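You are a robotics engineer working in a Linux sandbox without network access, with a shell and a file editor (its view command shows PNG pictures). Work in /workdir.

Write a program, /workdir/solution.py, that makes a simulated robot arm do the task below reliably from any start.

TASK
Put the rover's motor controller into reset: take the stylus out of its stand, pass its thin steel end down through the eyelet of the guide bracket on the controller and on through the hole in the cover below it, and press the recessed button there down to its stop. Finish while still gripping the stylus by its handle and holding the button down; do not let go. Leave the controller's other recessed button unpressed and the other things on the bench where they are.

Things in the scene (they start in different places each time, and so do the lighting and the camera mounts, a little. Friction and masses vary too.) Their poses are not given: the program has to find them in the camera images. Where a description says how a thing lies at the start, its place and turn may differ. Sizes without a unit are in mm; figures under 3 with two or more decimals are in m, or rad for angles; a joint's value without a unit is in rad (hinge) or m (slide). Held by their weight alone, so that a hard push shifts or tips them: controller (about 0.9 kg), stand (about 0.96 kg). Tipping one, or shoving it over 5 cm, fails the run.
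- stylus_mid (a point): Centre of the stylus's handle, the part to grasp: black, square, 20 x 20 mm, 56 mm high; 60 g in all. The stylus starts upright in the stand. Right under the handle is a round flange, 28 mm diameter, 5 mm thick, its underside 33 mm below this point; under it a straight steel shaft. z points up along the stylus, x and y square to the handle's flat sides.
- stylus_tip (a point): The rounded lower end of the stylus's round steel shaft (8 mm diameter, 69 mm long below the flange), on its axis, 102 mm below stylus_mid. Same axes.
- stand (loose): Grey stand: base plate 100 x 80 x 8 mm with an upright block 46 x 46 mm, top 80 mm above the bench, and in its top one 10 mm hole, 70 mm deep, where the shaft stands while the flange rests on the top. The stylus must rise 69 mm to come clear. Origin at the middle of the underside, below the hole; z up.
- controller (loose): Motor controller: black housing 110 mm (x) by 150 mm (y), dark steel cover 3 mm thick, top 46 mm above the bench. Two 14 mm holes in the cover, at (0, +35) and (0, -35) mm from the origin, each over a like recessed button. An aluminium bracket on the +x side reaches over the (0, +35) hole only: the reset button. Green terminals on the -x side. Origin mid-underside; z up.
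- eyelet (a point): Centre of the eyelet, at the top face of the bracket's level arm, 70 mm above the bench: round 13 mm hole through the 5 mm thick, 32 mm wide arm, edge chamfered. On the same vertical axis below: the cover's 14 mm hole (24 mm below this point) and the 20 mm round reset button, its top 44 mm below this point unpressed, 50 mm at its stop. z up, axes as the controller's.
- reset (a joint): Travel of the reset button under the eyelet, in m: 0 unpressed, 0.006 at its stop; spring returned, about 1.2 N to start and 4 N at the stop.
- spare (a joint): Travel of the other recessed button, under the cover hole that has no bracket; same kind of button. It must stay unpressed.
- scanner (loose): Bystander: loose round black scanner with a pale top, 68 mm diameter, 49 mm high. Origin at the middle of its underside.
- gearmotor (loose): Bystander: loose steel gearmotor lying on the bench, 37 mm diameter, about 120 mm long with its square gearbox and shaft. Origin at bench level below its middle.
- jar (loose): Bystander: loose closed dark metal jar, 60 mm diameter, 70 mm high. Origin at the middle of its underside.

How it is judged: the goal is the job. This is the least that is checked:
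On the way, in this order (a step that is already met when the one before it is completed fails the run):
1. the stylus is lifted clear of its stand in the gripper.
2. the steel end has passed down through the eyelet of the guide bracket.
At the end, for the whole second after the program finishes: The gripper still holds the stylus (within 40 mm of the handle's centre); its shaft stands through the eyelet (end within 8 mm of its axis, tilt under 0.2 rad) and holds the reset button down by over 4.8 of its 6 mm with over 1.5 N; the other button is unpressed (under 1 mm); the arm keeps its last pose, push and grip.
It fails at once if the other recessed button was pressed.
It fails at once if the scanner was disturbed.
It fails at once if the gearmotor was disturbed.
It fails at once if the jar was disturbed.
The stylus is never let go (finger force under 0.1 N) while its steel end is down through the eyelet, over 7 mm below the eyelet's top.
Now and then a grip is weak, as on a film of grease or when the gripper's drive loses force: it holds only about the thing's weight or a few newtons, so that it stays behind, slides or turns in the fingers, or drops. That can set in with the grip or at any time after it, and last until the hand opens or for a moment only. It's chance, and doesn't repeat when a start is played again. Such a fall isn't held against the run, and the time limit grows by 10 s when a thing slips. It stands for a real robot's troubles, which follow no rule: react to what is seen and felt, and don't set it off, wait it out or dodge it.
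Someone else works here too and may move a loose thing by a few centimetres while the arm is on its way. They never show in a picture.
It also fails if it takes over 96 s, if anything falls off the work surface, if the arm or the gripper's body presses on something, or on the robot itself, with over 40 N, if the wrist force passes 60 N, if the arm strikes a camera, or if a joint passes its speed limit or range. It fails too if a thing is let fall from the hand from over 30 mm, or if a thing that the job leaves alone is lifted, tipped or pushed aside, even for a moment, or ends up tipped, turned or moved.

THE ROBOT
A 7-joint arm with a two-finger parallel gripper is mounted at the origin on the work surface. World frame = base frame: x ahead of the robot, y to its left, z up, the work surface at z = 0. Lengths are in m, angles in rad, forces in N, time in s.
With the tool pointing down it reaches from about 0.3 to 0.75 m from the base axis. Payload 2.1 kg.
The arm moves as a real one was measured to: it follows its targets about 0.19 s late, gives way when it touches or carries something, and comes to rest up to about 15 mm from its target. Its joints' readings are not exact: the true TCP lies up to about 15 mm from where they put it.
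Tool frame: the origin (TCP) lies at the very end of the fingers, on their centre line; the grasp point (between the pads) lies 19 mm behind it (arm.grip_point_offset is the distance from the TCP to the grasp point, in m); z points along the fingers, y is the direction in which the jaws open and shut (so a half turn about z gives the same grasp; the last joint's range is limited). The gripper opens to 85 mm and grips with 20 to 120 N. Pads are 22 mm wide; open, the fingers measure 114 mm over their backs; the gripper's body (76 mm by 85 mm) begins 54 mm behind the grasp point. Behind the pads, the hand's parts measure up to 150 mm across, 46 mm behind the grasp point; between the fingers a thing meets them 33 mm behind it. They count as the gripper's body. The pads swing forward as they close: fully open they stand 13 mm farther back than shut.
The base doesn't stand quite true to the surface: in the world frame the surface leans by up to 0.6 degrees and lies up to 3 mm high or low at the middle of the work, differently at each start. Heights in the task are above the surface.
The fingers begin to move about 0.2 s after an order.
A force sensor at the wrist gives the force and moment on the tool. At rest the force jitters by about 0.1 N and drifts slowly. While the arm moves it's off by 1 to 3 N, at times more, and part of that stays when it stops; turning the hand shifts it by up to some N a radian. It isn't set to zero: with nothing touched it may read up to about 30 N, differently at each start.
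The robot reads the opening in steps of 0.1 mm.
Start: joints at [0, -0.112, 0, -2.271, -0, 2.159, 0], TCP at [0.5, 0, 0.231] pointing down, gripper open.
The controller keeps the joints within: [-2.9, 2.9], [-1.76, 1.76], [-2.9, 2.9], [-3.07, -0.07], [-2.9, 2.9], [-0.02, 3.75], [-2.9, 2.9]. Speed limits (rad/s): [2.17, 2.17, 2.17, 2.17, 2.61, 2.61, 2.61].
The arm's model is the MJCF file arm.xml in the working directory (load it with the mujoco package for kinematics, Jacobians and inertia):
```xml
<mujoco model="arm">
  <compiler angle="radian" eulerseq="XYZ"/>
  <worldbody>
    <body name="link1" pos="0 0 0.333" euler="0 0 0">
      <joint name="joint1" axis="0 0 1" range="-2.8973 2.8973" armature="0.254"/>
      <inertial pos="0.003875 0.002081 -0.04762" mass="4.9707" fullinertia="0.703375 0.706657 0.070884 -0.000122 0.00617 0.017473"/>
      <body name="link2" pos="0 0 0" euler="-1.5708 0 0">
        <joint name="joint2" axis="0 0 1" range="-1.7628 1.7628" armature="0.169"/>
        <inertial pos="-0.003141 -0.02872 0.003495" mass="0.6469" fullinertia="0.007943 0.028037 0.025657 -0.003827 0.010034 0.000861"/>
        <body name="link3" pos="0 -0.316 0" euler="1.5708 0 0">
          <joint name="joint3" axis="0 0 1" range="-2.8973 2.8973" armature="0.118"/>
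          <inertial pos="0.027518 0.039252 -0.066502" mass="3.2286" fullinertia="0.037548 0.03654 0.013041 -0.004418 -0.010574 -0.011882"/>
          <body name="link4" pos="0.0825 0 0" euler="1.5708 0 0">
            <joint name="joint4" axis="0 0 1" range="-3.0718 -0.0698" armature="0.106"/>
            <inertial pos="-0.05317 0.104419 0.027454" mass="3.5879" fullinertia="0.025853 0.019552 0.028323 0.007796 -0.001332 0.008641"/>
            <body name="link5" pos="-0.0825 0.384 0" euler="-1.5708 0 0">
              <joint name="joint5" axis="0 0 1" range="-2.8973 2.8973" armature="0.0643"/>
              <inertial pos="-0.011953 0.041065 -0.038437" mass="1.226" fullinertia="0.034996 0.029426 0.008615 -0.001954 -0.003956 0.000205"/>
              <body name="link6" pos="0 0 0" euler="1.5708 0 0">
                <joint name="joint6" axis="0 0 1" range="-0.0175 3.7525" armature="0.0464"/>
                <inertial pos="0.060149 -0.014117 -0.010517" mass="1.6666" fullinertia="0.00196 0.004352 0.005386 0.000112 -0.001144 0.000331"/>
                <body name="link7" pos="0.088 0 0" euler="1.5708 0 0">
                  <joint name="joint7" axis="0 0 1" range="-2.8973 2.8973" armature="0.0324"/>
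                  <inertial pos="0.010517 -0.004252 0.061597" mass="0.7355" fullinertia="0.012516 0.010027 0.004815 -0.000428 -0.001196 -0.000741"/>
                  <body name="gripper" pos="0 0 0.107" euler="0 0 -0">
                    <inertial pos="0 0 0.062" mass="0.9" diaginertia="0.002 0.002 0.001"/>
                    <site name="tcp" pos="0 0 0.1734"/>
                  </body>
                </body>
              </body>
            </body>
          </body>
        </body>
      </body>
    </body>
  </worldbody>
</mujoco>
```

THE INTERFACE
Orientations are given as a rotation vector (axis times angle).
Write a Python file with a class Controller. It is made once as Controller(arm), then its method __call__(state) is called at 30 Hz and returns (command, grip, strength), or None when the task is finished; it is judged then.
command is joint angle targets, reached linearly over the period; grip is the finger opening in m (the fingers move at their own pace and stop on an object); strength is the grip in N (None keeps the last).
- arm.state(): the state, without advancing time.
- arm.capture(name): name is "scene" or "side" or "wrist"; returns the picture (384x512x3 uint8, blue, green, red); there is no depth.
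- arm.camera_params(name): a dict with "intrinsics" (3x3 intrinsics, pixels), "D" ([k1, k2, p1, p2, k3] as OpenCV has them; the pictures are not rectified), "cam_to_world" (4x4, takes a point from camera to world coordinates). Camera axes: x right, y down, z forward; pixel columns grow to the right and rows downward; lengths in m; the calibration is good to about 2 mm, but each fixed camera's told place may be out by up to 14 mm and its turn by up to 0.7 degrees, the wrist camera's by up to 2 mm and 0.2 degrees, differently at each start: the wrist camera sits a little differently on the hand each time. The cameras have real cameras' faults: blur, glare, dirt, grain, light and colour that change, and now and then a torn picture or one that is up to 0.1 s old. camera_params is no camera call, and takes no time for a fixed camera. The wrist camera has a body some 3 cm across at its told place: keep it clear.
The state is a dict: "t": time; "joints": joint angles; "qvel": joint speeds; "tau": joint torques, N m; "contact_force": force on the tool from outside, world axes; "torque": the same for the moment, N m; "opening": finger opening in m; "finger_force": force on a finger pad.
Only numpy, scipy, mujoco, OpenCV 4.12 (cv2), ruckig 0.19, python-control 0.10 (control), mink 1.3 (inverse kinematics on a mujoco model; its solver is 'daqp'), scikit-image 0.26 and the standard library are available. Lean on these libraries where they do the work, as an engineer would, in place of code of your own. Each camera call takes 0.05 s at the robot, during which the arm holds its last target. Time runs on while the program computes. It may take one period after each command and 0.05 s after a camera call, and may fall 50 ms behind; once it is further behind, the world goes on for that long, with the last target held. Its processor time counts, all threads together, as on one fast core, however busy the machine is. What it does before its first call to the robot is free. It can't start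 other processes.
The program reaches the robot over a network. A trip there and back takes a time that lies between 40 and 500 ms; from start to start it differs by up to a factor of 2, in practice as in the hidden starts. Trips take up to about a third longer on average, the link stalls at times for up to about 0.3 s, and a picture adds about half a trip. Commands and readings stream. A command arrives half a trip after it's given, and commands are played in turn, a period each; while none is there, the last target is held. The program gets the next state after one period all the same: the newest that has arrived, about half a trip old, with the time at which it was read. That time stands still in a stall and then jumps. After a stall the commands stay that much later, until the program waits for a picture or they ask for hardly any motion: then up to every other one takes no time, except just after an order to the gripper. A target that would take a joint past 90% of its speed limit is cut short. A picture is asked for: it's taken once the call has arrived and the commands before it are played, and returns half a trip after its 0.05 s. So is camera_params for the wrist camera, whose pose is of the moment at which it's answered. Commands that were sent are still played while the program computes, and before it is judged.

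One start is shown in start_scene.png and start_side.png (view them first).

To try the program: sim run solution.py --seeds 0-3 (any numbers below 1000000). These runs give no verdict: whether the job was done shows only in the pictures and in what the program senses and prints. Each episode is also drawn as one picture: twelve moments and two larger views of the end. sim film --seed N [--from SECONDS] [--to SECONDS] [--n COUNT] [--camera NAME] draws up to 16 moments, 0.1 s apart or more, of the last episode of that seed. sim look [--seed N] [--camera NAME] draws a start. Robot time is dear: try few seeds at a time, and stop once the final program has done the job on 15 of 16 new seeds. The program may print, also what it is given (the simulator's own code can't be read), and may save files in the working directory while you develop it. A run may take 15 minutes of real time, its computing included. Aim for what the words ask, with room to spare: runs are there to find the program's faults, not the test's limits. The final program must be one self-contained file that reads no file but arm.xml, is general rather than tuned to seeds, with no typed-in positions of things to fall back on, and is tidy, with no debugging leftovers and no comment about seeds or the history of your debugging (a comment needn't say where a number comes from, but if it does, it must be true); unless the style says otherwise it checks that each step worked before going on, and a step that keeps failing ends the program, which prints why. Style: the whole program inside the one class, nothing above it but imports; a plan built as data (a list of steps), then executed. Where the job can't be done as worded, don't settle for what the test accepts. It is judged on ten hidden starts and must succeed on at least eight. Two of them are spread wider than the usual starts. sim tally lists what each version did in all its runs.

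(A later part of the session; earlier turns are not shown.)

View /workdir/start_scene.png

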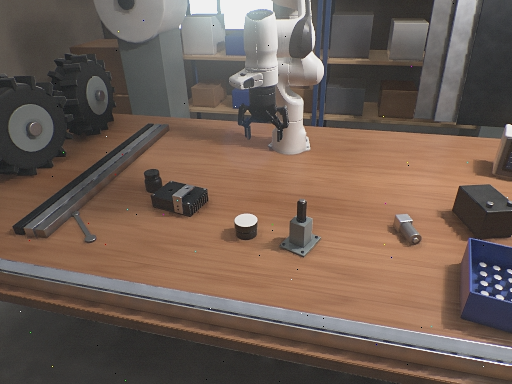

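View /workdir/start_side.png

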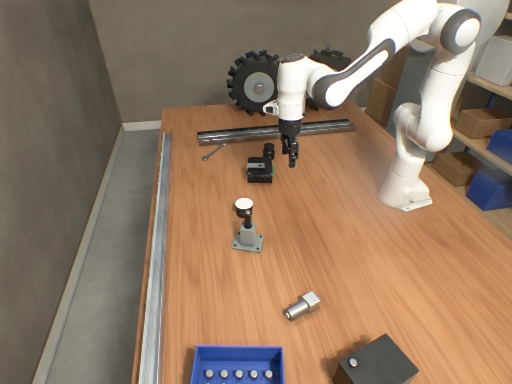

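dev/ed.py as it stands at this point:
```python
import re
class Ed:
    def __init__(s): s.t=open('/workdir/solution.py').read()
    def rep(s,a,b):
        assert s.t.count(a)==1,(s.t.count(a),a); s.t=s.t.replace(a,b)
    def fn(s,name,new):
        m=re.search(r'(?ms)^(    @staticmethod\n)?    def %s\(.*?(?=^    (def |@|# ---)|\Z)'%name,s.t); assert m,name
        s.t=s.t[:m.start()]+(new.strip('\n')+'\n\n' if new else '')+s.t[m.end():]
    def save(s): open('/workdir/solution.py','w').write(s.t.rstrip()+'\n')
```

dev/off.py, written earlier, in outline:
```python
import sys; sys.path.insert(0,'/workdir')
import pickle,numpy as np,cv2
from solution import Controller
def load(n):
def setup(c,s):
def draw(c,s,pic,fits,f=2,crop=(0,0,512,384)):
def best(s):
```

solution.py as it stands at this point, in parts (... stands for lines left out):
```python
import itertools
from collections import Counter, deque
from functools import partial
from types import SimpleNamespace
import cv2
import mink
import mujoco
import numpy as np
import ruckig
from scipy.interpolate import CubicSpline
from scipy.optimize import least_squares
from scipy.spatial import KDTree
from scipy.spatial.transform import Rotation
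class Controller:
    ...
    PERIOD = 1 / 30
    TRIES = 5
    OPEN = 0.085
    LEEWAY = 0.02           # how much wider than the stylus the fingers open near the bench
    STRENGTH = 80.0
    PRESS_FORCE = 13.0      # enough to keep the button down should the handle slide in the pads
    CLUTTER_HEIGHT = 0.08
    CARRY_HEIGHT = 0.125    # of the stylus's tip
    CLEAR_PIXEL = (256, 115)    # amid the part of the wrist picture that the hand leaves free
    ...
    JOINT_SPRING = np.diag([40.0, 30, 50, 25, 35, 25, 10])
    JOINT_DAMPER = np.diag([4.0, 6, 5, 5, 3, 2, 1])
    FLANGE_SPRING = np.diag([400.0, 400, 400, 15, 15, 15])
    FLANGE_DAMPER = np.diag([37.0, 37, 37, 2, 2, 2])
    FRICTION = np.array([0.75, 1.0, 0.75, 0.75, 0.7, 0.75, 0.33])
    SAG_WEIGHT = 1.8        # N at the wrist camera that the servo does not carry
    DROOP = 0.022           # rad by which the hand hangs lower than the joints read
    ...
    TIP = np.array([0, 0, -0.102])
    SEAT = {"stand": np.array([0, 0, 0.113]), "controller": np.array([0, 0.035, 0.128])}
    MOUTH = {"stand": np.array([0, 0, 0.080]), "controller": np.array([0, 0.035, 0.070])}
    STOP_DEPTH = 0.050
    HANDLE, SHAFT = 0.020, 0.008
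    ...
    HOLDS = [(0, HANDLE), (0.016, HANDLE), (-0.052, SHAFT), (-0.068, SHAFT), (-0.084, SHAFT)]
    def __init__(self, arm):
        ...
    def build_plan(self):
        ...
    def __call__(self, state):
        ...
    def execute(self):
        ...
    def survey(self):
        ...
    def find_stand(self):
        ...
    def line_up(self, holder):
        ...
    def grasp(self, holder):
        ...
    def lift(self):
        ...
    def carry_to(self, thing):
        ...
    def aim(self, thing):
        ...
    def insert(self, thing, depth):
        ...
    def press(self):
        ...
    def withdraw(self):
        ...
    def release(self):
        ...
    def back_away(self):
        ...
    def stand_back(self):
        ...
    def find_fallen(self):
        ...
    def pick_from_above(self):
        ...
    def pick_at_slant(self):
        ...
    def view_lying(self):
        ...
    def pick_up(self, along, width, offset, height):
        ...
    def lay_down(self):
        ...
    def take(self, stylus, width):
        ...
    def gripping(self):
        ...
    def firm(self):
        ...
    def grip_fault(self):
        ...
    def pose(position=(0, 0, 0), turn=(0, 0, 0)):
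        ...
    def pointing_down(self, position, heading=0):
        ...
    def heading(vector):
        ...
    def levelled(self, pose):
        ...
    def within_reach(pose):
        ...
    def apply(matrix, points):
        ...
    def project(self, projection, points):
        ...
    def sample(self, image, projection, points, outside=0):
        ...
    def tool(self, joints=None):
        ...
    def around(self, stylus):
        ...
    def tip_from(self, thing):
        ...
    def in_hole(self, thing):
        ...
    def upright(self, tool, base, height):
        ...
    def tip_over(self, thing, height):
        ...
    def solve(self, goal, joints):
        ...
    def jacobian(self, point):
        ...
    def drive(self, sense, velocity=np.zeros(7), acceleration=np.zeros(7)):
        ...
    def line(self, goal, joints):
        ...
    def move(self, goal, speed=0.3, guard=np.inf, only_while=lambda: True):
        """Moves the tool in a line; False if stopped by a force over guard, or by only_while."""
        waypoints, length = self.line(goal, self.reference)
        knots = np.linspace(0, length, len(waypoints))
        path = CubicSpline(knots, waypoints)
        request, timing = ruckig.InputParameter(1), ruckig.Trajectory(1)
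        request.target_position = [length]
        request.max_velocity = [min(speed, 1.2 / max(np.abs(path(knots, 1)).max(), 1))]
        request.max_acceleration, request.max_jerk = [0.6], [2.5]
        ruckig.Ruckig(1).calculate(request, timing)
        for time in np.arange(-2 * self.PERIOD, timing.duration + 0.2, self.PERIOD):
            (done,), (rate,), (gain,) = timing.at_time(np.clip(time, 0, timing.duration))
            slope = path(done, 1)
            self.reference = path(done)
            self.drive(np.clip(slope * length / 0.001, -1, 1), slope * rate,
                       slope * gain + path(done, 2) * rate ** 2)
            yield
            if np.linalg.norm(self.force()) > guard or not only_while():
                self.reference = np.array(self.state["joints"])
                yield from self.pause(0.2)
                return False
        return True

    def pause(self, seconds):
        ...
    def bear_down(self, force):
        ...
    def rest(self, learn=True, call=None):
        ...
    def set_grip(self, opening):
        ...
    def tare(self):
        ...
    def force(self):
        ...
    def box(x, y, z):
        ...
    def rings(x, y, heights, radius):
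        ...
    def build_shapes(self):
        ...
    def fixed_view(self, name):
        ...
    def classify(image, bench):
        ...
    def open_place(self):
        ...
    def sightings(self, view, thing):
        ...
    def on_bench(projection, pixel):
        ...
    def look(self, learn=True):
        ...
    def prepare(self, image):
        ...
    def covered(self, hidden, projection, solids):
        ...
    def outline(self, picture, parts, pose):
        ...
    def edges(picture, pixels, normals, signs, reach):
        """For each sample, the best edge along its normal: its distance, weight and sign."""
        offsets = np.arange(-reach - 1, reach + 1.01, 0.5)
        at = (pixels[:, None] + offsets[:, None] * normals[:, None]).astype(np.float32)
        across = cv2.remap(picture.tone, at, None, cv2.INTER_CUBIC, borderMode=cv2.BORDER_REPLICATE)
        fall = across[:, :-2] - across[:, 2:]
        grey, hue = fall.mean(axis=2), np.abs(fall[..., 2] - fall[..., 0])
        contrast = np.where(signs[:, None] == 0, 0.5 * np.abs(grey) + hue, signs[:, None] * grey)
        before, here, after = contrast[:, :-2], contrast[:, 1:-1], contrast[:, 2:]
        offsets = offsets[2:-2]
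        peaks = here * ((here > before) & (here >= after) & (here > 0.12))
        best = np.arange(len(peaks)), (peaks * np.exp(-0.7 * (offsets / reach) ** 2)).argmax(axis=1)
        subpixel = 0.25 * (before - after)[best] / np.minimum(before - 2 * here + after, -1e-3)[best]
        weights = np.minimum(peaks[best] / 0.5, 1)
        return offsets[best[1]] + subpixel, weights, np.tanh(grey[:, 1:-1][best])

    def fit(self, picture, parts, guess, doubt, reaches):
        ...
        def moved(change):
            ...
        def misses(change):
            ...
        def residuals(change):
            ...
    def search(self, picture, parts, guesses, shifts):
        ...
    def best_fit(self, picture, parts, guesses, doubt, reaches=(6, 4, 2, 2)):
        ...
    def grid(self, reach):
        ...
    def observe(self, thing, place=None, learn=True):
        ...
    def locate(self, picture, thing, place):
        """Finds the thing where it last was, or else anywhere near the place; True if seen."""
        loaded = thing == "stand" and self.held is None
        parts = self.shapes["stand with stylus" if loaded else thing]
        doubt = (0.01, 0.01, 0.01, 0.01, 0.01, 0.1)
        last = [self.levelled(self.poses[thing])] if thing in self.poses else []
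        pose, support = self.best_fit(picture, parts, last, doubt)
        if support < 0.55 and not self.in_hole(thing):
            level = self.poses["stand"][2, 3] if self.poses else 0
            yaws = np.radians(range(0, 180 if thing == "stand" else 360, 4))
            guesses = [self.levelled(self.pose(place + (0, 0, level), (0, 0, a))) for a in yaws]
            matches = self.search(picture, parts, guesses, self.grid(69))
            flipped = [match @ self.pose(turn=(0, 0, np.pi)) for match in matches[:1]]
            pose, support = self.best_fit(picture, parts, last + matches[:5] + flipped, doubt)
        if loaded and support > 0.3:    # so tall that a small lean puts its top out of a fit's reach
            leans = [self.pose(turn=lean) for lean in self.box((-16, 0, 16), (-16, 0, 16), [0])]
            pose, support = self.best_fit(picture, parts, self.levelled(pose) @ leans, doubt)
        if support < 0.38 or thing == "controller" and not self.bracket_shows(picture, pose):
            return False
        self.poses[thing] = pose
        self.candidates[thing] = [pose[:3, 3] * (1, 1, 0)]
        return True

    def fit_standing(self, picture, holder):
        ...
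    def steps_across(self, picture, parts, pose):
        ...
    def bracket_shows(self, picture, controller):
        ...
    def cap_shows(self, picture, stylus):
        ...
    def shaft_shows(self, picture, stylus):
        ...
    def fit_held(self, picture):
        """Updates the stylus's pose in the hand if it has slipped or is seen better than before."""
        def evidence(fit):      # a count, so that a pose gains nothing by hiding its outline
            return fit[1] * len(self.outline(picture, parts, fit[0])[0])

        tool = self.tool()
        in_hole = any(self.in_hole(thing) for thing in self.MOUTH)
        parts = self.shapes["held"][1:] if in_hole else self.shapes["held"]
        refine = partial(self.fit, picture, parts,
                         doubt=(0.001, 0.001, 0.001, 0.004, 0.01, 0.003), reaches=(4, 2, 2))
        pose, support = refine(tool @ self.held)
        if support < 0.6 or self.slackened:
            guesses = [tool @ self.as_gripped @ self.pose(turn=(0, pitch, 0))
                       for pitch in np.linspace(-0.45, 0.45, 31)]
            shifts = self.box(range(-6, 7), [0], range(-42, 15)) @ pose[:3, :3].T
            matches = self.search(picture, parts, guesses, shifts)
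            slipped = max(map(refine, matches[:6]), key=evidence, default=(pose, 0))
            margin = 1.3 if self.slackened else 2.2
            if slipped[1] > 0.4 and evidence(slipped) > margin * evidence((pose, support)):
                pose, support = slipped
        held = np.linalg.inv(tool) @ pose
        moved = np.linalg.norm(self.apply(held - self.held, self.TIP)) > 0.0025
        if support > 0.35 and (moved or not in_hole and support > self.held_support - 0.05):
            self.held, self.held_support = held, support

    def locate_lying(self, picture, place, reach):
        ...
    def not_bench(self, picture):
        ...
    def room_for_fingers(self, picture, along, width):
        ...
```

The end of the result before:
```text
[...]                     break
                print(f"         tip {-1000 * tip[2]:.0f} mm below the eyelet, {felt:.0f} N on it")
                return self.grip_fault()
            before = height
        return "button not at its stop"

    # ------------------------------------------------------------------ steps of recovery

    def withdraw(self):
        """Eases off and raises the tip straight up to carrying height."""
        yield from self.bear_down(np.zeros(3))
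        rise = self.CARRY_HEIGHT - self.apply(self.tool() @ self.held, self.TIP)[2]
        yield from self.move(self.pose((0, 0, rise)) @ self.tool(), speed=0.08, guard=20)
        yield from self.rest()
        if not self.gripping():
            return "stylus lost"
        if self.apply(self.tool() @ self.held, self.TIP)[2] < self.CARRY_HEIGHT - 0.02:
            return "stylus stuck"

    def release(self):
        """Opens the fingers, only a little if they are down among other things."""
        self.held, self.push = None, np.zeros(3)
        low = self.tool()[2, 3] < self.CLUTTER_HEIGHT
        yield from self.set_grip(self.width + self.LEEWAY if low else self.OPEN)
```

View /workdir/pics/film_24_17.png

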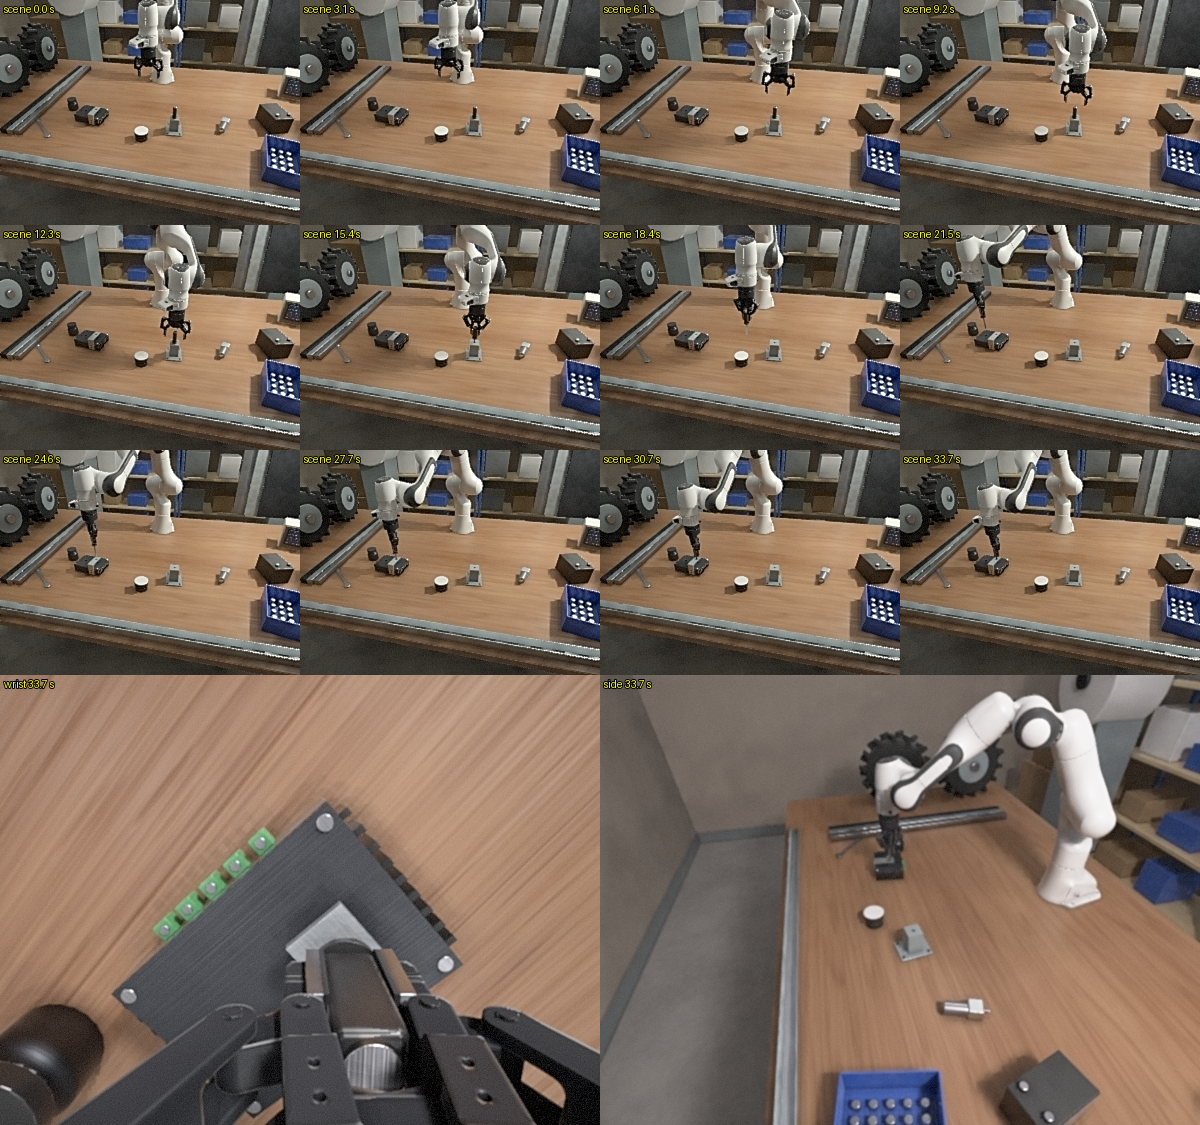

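```bash
cd /workdir/dev; python - <<'E'
from ed import Ed
e=Ed()
e.rep('''            if np.linalg.norm(self.force()) > guard or not only_while():
                self.reference = np.array(self.state["joints"])
''','''            touched = np.linalg.norm(self.force()) > guard
            if touched:
                self.reference = np.array(self.state["joints"])
            if touched or not only_while():
''')
e.rep('''            guesses = [tool @ self.as_gripped @ self.pose(turn=(0, pitch, 0))
                       for pitch in np.linspace(-0.45, 0.45, 31)]
            shifts = self.box(range(-6, 7), [0], range(-42, 15)) @ pose[:3, :3].T
''','''            turn, aside = (0.03, 1) if in_hole else (0.45, 6)       # a hole lets it only slide
            start = self.held if in_hole else self.as_gripped
            guesses = [tool @ start @ self.pose(turn=(0, pitch, 0))
                       for pitch in np.arange(-turn, turn + 0.01, 0.03)]
            slid = round(1000 * (start - self.as_gripped)[2, 3])
            slides = range(slid - 42, slid + 13)
            shifts = self.box(range(-aside, aside + 1), [0], slides) @ pose[:3, :3].T
''')
e.rep("margin = 1.3 if","margin = 1.4 if")
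e.rep('''        subpixel = 0.25 * (before - after)[best] / np.minimum(before - 2 * here + after, -1e-3)[best]
''','''        curvature = np.minimum(before - 2 * here + after, -1e-3)
        subpixel = 0.25 * (before - after)[best] / curvature[best]
''')
e.rep("# so tall that a small lean puts its top out of a fit's reach","# a small lean puts the tall handle out of a fit's reach")
e.save()
E
cat > g.py <<'E'
from off import *
for n in 'a_s0 a_s1 b_s4 b_s5 b_s6 b_s7 b_s8 h_s17 i_s18 i_s19 e_s1 e_s15'.split():
    r,c=load(n); h=None; o=[]
    for s in r['shots']:
        pic=setup(c,s)
        if s['held'] is None or s['state']['opening']<.012: h=None; continue
        if h is None: h=c.as_gripped=s['held']; c.held_support=0
        c.held=h; c.slackened=True; c.fit_held(pic); h=c.held; d=c.apply(h-c.as_gripped,c.TIP)*1000; o.append('%.0f,%.0f'%(d[0],d[2]))
    print(n,' | '.join(o))
E
cd ..; python dev/g.py; python -m pyflakes solution.py
```

```text
a_s0 0,0 | 0,0 | 0,0 | 0,0 | 0,0 | 0,0 | 0,0 | 0,0 | 0,0 | 0,0
a_s1 0,0 | 0,-1 | -0,-3 | -0,-2 | -0,-3 | -0,-3 | -0,-3 | -0,-3 | -0,-3 | -0,-3
b_s4 -0,0 | -0,0 | 0,1 | 0,1 | 0,1 | 0,1 | 0,1
b_s5 0,1 | 1,-0 | 0,0 | 0,1 | 0,1 | 0,1 | 0,1
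b_s6 1,-1 | 1,-1 | 1,-0 | 1,-0 | 1,-0 | 1,-0 | 1,-0 | 1,-0 | 1,-0
b_s7 0,-0 | 1,-1 | 1,-0 | 1,0 | 1,0 | 1,0 | 1,0
b_s8 1,-1 | 1,-1 | 2,-0 | 1,-0 | 1,-0 | 1,-0 | 1,-0
h_s17 0,-0 | 1,1 | 0,1 | 0,2 | 0,2 | 4,-6 | 4,-6 | 4,-6
i_s18 -0,-0 | 1,24 | 0,24 | 0,24 | 0,24 | 0,24
i_s19 1,0 | 3,27 | 2,28 | 2,28 | 2,28 | 2,28
e_s1 -0,-1 | -2,-1 | -2,-1 | -2,-1 | -2,-1 | -2,-1 | -2,-1 | -2,-1
e_s15 -0,0 | -3,-2 | -4,-3 | -4,-3 | -4,-3 | -4,-3 | -4,-3 | -4,-4 | -4,-4 | -3,-4 | -3,-4 | -3,-4 | -3,-4
```

```bash
cd /workdir; md5sum solution.py; sim run solution.py --seeds 100-107 > dev/final1.txt; grep -v -e ': done' -e printed dev/final1.txt; grep -c 'press the button: done' dev/final1.txt
```

```text
fdbb01bf605c8fa3e67162a732ee7092  solution.py
seed 100: ran (30.13 s, 2.52 s of it while the program computed)
  peaks (forces smoothed over 0.04 s; joint_speed as a share of its limit): {'wrist_N': 13.67, 'joint_speed': 0.3}
             tip 53 mm below the eyelet, 15 N on it
seed 101: ran (35.48 s, 2.83 s of it while the program computed)
  peaks (forces smoothed over 0.04 s; joint_speed as a share of its limit): {'wrist_N': 13.14, 'joint_speed': 0.38}
             tip 54 mm below the eyelet, 14 N on it
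seed 102: ran (33.71 s, 2.67 s of it while the program computed)
  peaks (forces smoothed over 0.04 s; joint_speed as a share of its limit): {'wrist_N': 13.69, 'joint_speed': 0.28}; upsets: ['controller was moved 26 mm at 20.0 s']
             tip 54 mm below the eyelet, 15 N on it
seed 103: ran (49.09 s, 3.99 s of it while the program computed)
  peaks (forces smoothed over 0.04 s; joint_speed as a share of its limit): {'wrist_N': 14.71, 'joint_speed': 0.44}; upsets: ['controller was moved 18 mm at 35.1 s']
     16.5 s  grasp the stylus: stylus left in the stand
             tip 52 mm below the eyelet, 15 N on it
seed 104: ran (39.23 s, 3.03 s of it while the program computed)
  peaks (forces smoothed over 0.04 s; joint_speed as a share of its limit): {'wrist_N': 13.33, 'joint_speed': 0.34}
     15.9 s  lift the stylus: grip weak over the stand
             tip 52 mm below the eyelet, 15 N on it
seed 105: ran (30.07 s, 2.94 s of it while the program computed)
  peaks (forces smoothed over 0.04 s; joint_speed as a share of its limit): {'wrist_N': 12.31, 'joint_speed': 0.23}; upsets: ['controller was moved 29 mm at 17.9 s']
             tip 52 mm below the eyelet, 13 N on it
seed 106: ran (30.0 s, 2.4 s of it while the program computed)
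  peaks (forces smoothed over 0.04 s; joint_speed as a share of its limit): {'wrist_N': 12.85, 'joint_speed': 0.21}
             tip 52 mm below the eyelet, 13 N on it
seed 107: ran (32.62 s, 2.53 s of it while the program computed)
  peaks (forces smoothed over 0.04 s; joint_speed as a share of its limit): {'wrist_N': 14.08, 'joint_speed': 0.28}
             tip 52 mm below the eyelet, 15 N on it
seed 100 drawn, picture: /workdir/pics/film_35_100.png
seed 101 drawn, picture: /workdir/pics/film_35_101.png
seed 102 drawn, picture: /workdir/pics/film_35_102.png
seed 103 drawn, picture: /workdir/pics/film_35_103.png
seed 104 drawn, picture: /workdir/pics/film_35_104.png
seed 105 drawn, picture: /workdir/pics/film_35_105.png
seed 106 drawn, picture: /workdir/pics/film_35_106.png
seed 107 drawn, picture: /workdir/pics/film_35_107.png
8 run
8
```

```bash
cd /workdir; grep -A16 '^seed 103:' dev/final1.txt; p=$(sim film --seed 103 --from 7 --to 17.5 --n 12 --camera wrist | grep -o '/workdir.*png'); cp $p dev/v.png
```

View /workdir/dev/v.png

```text
seed 103: ran (49.09 s, 3.99 s of it while the program computed)
  peaks (forces smoothed over 0.04 s; joint_speed as a share of its limit): {'wrist_N': 14.71, 'joint_speed': 0.44}; upsets: ['controller was moved 18 mm at 35.1 s']
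  printed:
      0.2 s  survey the bench: done
      5.8 s  find the stand: done
     10.8 s  line up with the handle: done
     16.5 s  grasp the stylus: stylus left in the stand
     17.9 s  open the fingers: done
     19.1 s  back away: done
     21.7 s  find the stand: done
     26.6 s  line up with the handle: done
     30.4 s  grasp the stylus: done
     33.0 s  lift the stylus: done
     36.6 s  find the controller: done
     40.6 s  aim at the eyelet: done
     43.5 s  pass eyelet and cover: done
             tip 52 mm below the eyelet, 15 N on it
```

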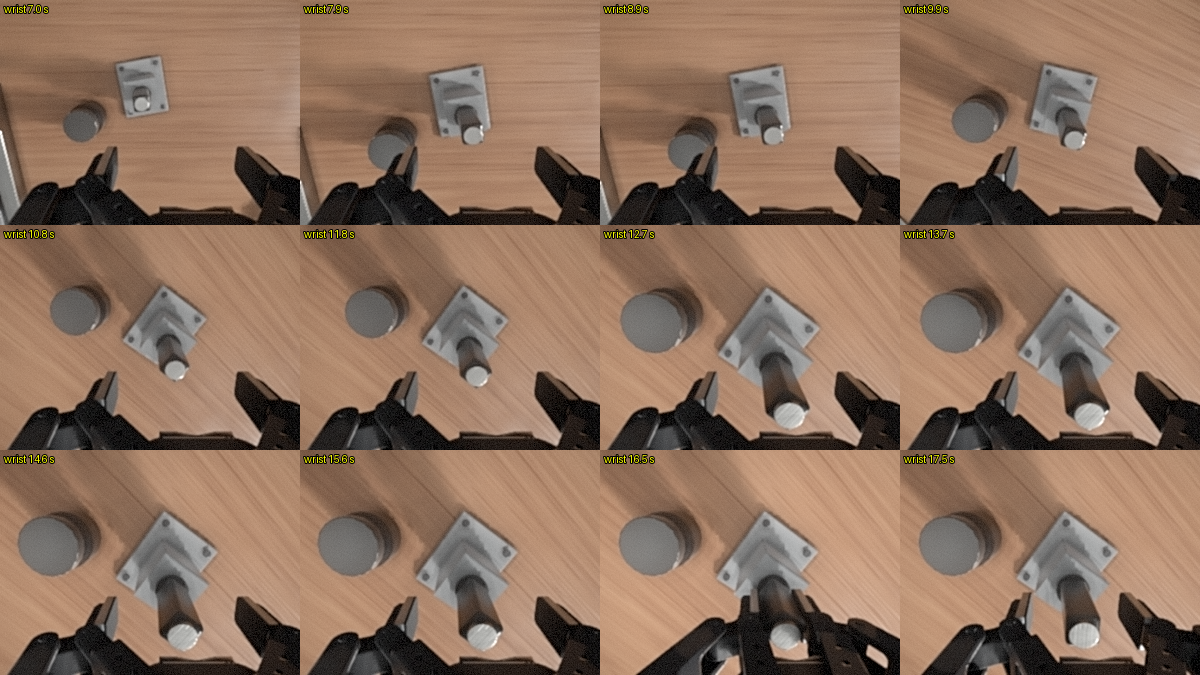

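```bash
cd /workdir; sim run solution.py --seeds 108-115 > dev/final2.txt; grep -v -e ': done' -e printed -e drawn dev/final2.txt; grep -c 'press the button: done' dev/final2.txt
python - <<'E'
import re,cv2,numpy as np
t=[]
for s,p in re.findall(r'seed (\d+) drawn, picture: (\S+)',open('dev/final1.txt').read()+open('dev/final2.txt').read()):
    im=cv2.imread(p); a=np.hstack([im[:225,:300],im[450:675,900:],cv2.resize(im[675:,:600],(300,225),interpolation=cv2.INTER_AREA)]); cv2.putText(a,s,(5,215),0,.7,(0,255,255),2); t.append(a)
cv2.imwrite('dev/v.png',np.vstack([np.hstack(t[i:i+2]) for i in range(0,16,2)]))
E
```

View /workdir/dev/v.png

```text
seed 108: ran (43.27 s, 3.73 s of it while the program computed)
  peaks (forces smoothed over 0.04 s; joint_speed as a share of its limit): {'wrist_N': 13.71, 'joint_speed': 0.25}; upsets: ['controller was moved 27 mm at 31.0 s']
     15.3 s  lift the stylus: grip weak over the stand
     21.6 s  lift the stylus: grip weak over the stand
             tip 54 mm below the eyelet, 14 N on it
seed 109: ran (31.77 s, 3.18 s of it while the program computed)
  peaks (forces smoothed over 0.04 s; joint_speed as a share of its limit): {'wrist_N': 12.71, 'joint_speed': 0.35}
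             tip 52 mm below the eyelet, 13 N on it
seed 110: ran (31.51 s, 2.99 s of it while the program computed)
  peaks (forces smoothed over 0.04 s; joint_speed as a share of its limit): {'wrist_N': 13.32, 'joint_speed': 0.2}
             tip 52 mm below the eyelet, 14 N on it
seed 111: ran (29.67 s, 2.94 s of it while the program computed)
  peaks (forces smoothed over 0.04 s; joint_speed as a share of its limit): {'wrist_N': 13.99, 'joint_speed': 0.22}
             tip 52 mm below the eyelet, 15 N on it
seed 112: ran (37.85 s, 3.8 s of it while the program computed)
  peaks (forces smoothed over 0.04 s; joint_speed as a share of its limit): {'wrist_N': 12.88, 'joint_speed': 0.23}
             tip 53 mm below the eyelet, 14 N on it
seed 113: ran (31.42 s, 2.9 s of it while the program computed)
  peaks (forces smoothed over 0.04 s; joint_speed as a share of its limit): {'wrist_N': 13.86, 'joint_speed': 0.44}
             tip 51 mm below the eyelet, 14 N on it
seed 114: ran (33.27 s, 2.76 s of it while the program computed)
  peaks (forces smoothed over 0.04 s; joint_speed as a share of its limit): {'wrist_N': 14.66, 'joint_speed': 0.21}
             tip 51 mm below the eyelet, 15 N on it
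seed 115: ran (40.31 s, 3.31 s of it while the program computed)
  peaks (forces smoothed over 0.04 s; joint_speed as a share of its limit): {'wrist_N': 13.32, 'joint_speed': 0.22}
     16.4 s  lift the stylus: grip weak over the stand
             tip 52 mm below the eyelet, 14 N on it
8 run
8
```

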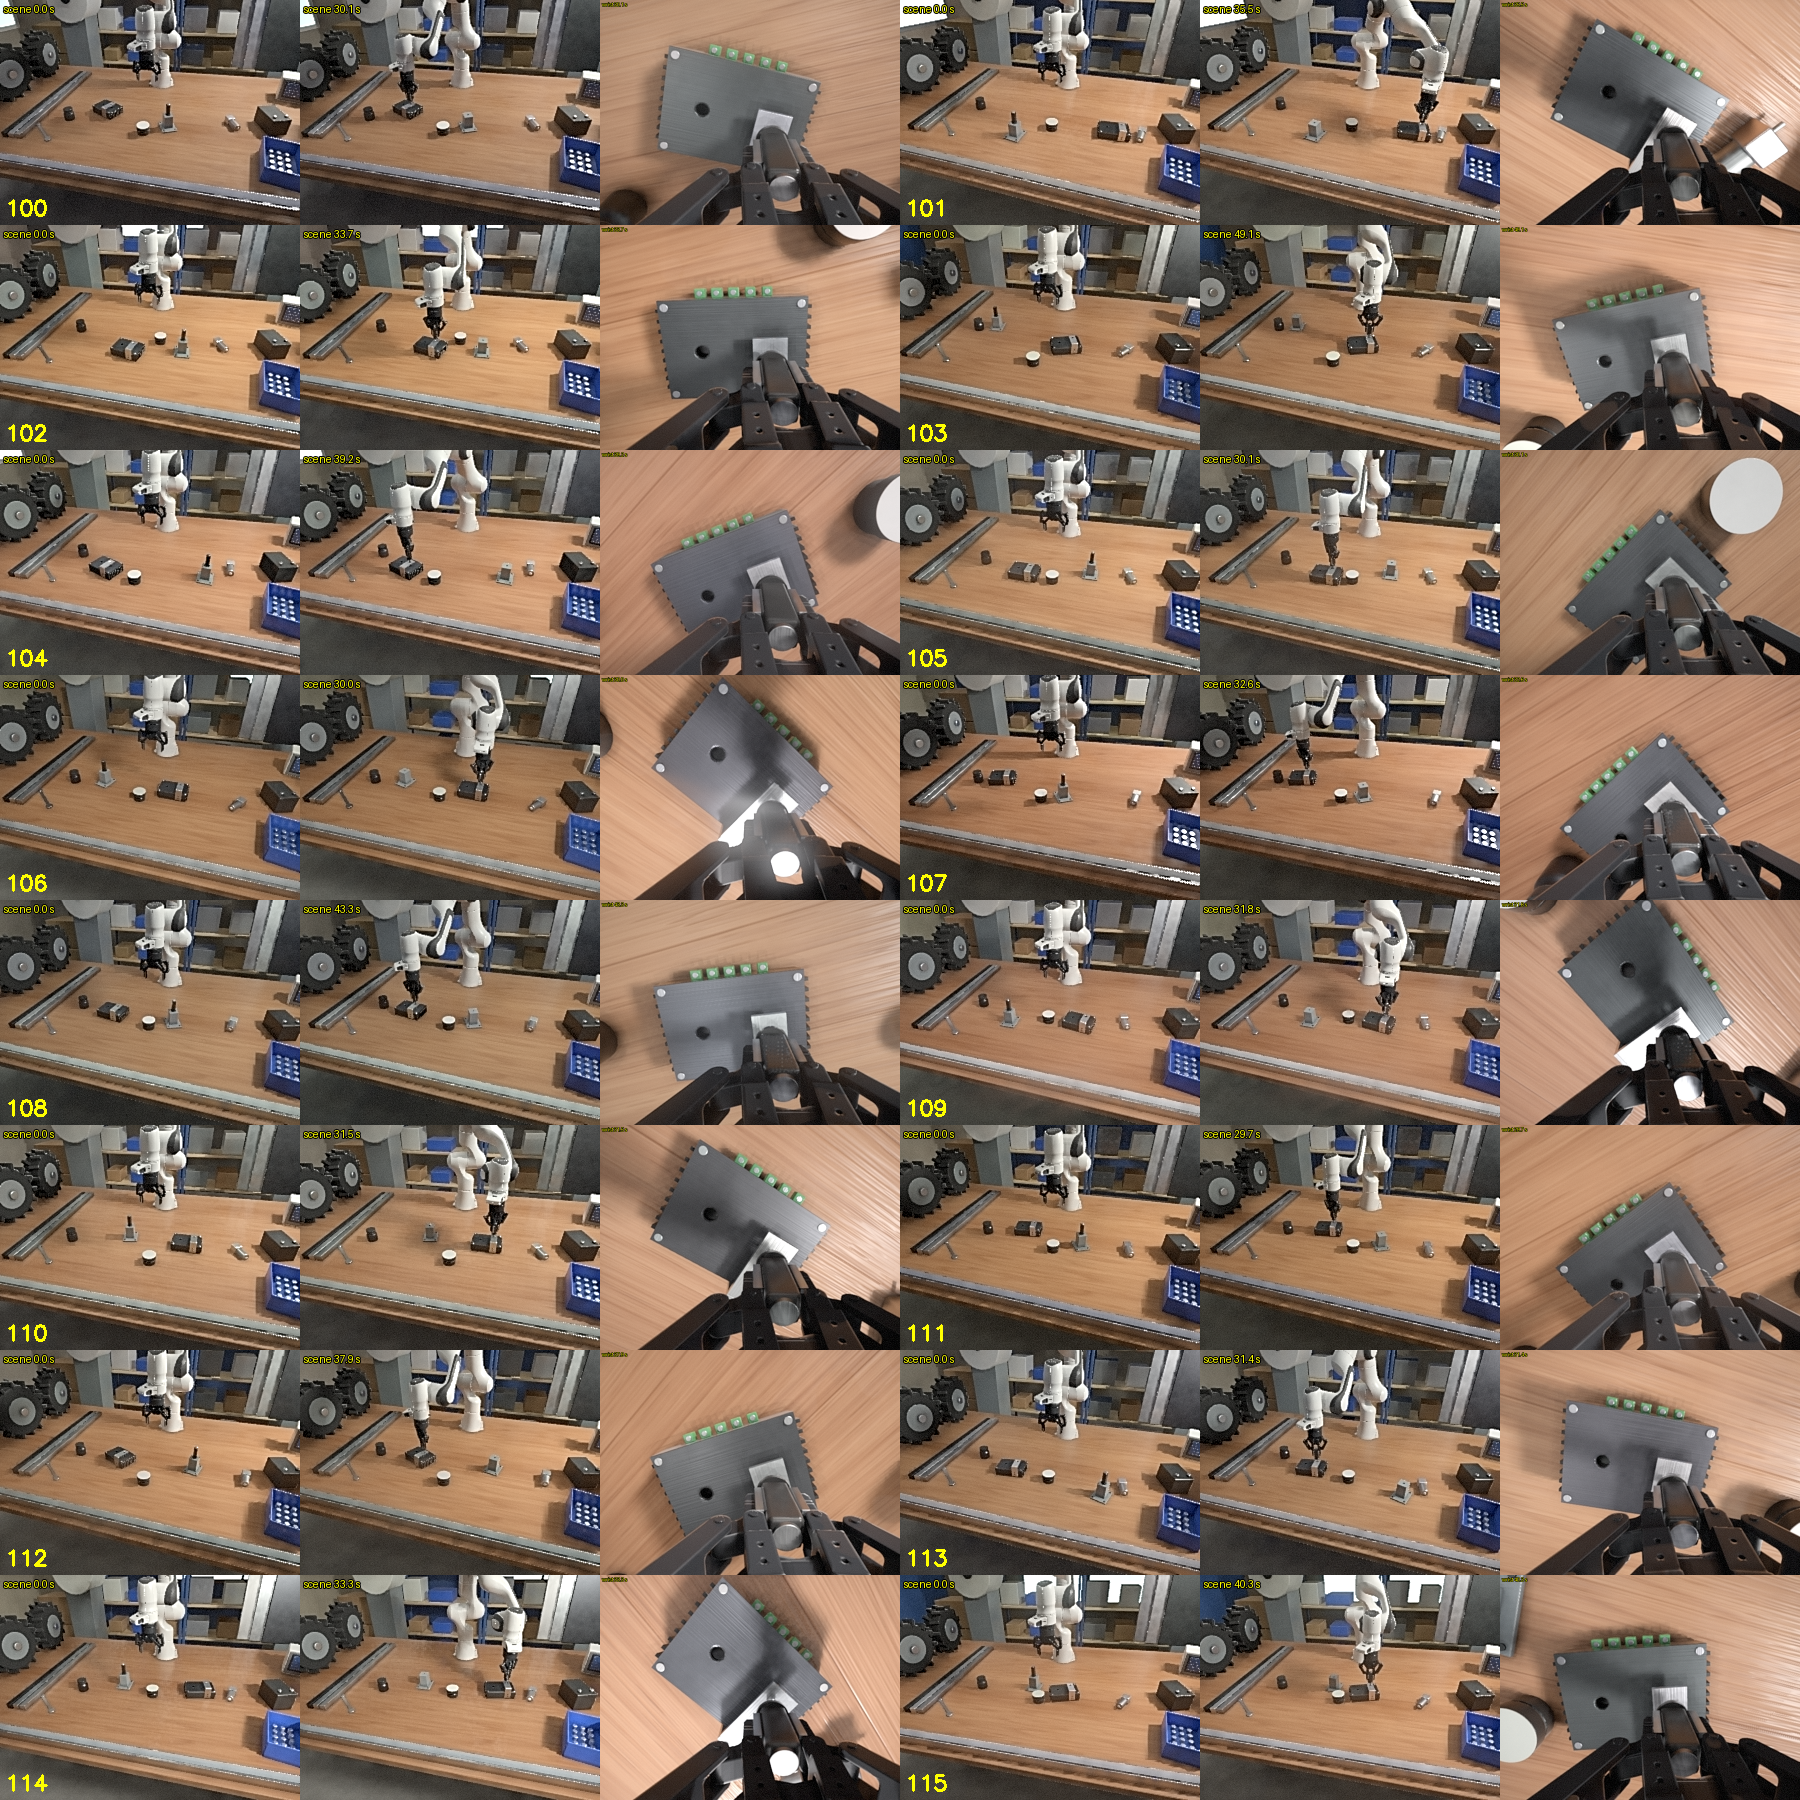

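```bash
cd /workdir; md5sum solution.py; python -m pyflakes solution.py; grep -n -i -E 'seed|debug|pickle|open\(|imwrite|print\(' solution.py; grep -n -E '^[^ ]' solution.py | grep -v import; for f in $(grep -oP 'def \K\w+' solution.py); do [ $(grep -c "\b$f\b" solution.py) -lt 2 ] && echo unused $f; done; sim tally
```

```text
fdbb01bf605c8fa3e67162a732ee7092  solution.py
149:            print(f"{self.state['t']:5.1f} s  {name}: {fault or 'done'}")
153:                    print(f"Giving up at '{name}': {fault}, {faults[fault]} time(s).")
278:                print(f"         tip {-1000 * tip[2]:.0f} mm below the eyelet, {felt:.0f} N on it")
17:class Controller:
unused __init__
unused __call__
version 1, dev/probe1.py: 1 runs, on seeds 0; peak wrist force 1 N, highest fall 0 mm, largest shift of a thing to be left alone 0 mm
version 2, dev/probe2.py: 2 runs, on seeds 1,9; peak wrist force 3 N, highest fall 0 mm, largest shift of a thing to be left alone 0 mm
version 3, dev/try.py: 2 runs, on seeds 0-1; peak wrist force 9 N, highest fall 0 mm, largest shift of a thing to be left alone 0 mm
version 4, dev/try.py: 8 runs, on seeds 2-9; peak wrist force 40 N, highest fall 0 mm, largest shift of a thing to be left alone 0 mm
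version 5, dev/try.py: 2 runs, on seeds 9-10; peak wrist force 25 N, highest fall 86 mm, largest shift of a thing to be left alone 27 mm
version 6, dev/try.py: 3 runs, on seeds 1,10,15; peak wrist force 15 N, highest fall 85 mm, largest shift of a thing to be left alone 12 mm
version 7, dev/try.py: 2 runs, on seeds 11-12; peak wrist force 13 N, highest fall 46 mm, largest shift of a thing to be left alone 0 mm
version 8, dev/try.py: 1 runs, on seeds 13; peak wrist force 12 N, highest fall 0 mm, largest shift of a thing to be left alone 0 mm
version 9, dev/try.py: 3 runs, on seeds 14,16-17; peak wrist force 13 N, highest fall 0 mm, largest shift of a thing to be left alone 0 mm
version 10, dev/try.py: 2 runs, on seeds 18-19; peak wrist force 11 N, highest fall 8 mm, largest shift of a thing to be left alone 0 mm
version 11, dev/try.py: 1 runs, on seeds 11; peak wrist force 11 N, highest fall 42 mm, largest shift of a thing to be left alone 0 mm
version 12, solution.py as it stands: 16 runs, on seeds 100-115; peak wrist force 15 N, highest fall 0 mm, largest shift of a thing to be left alone 0 mm
```

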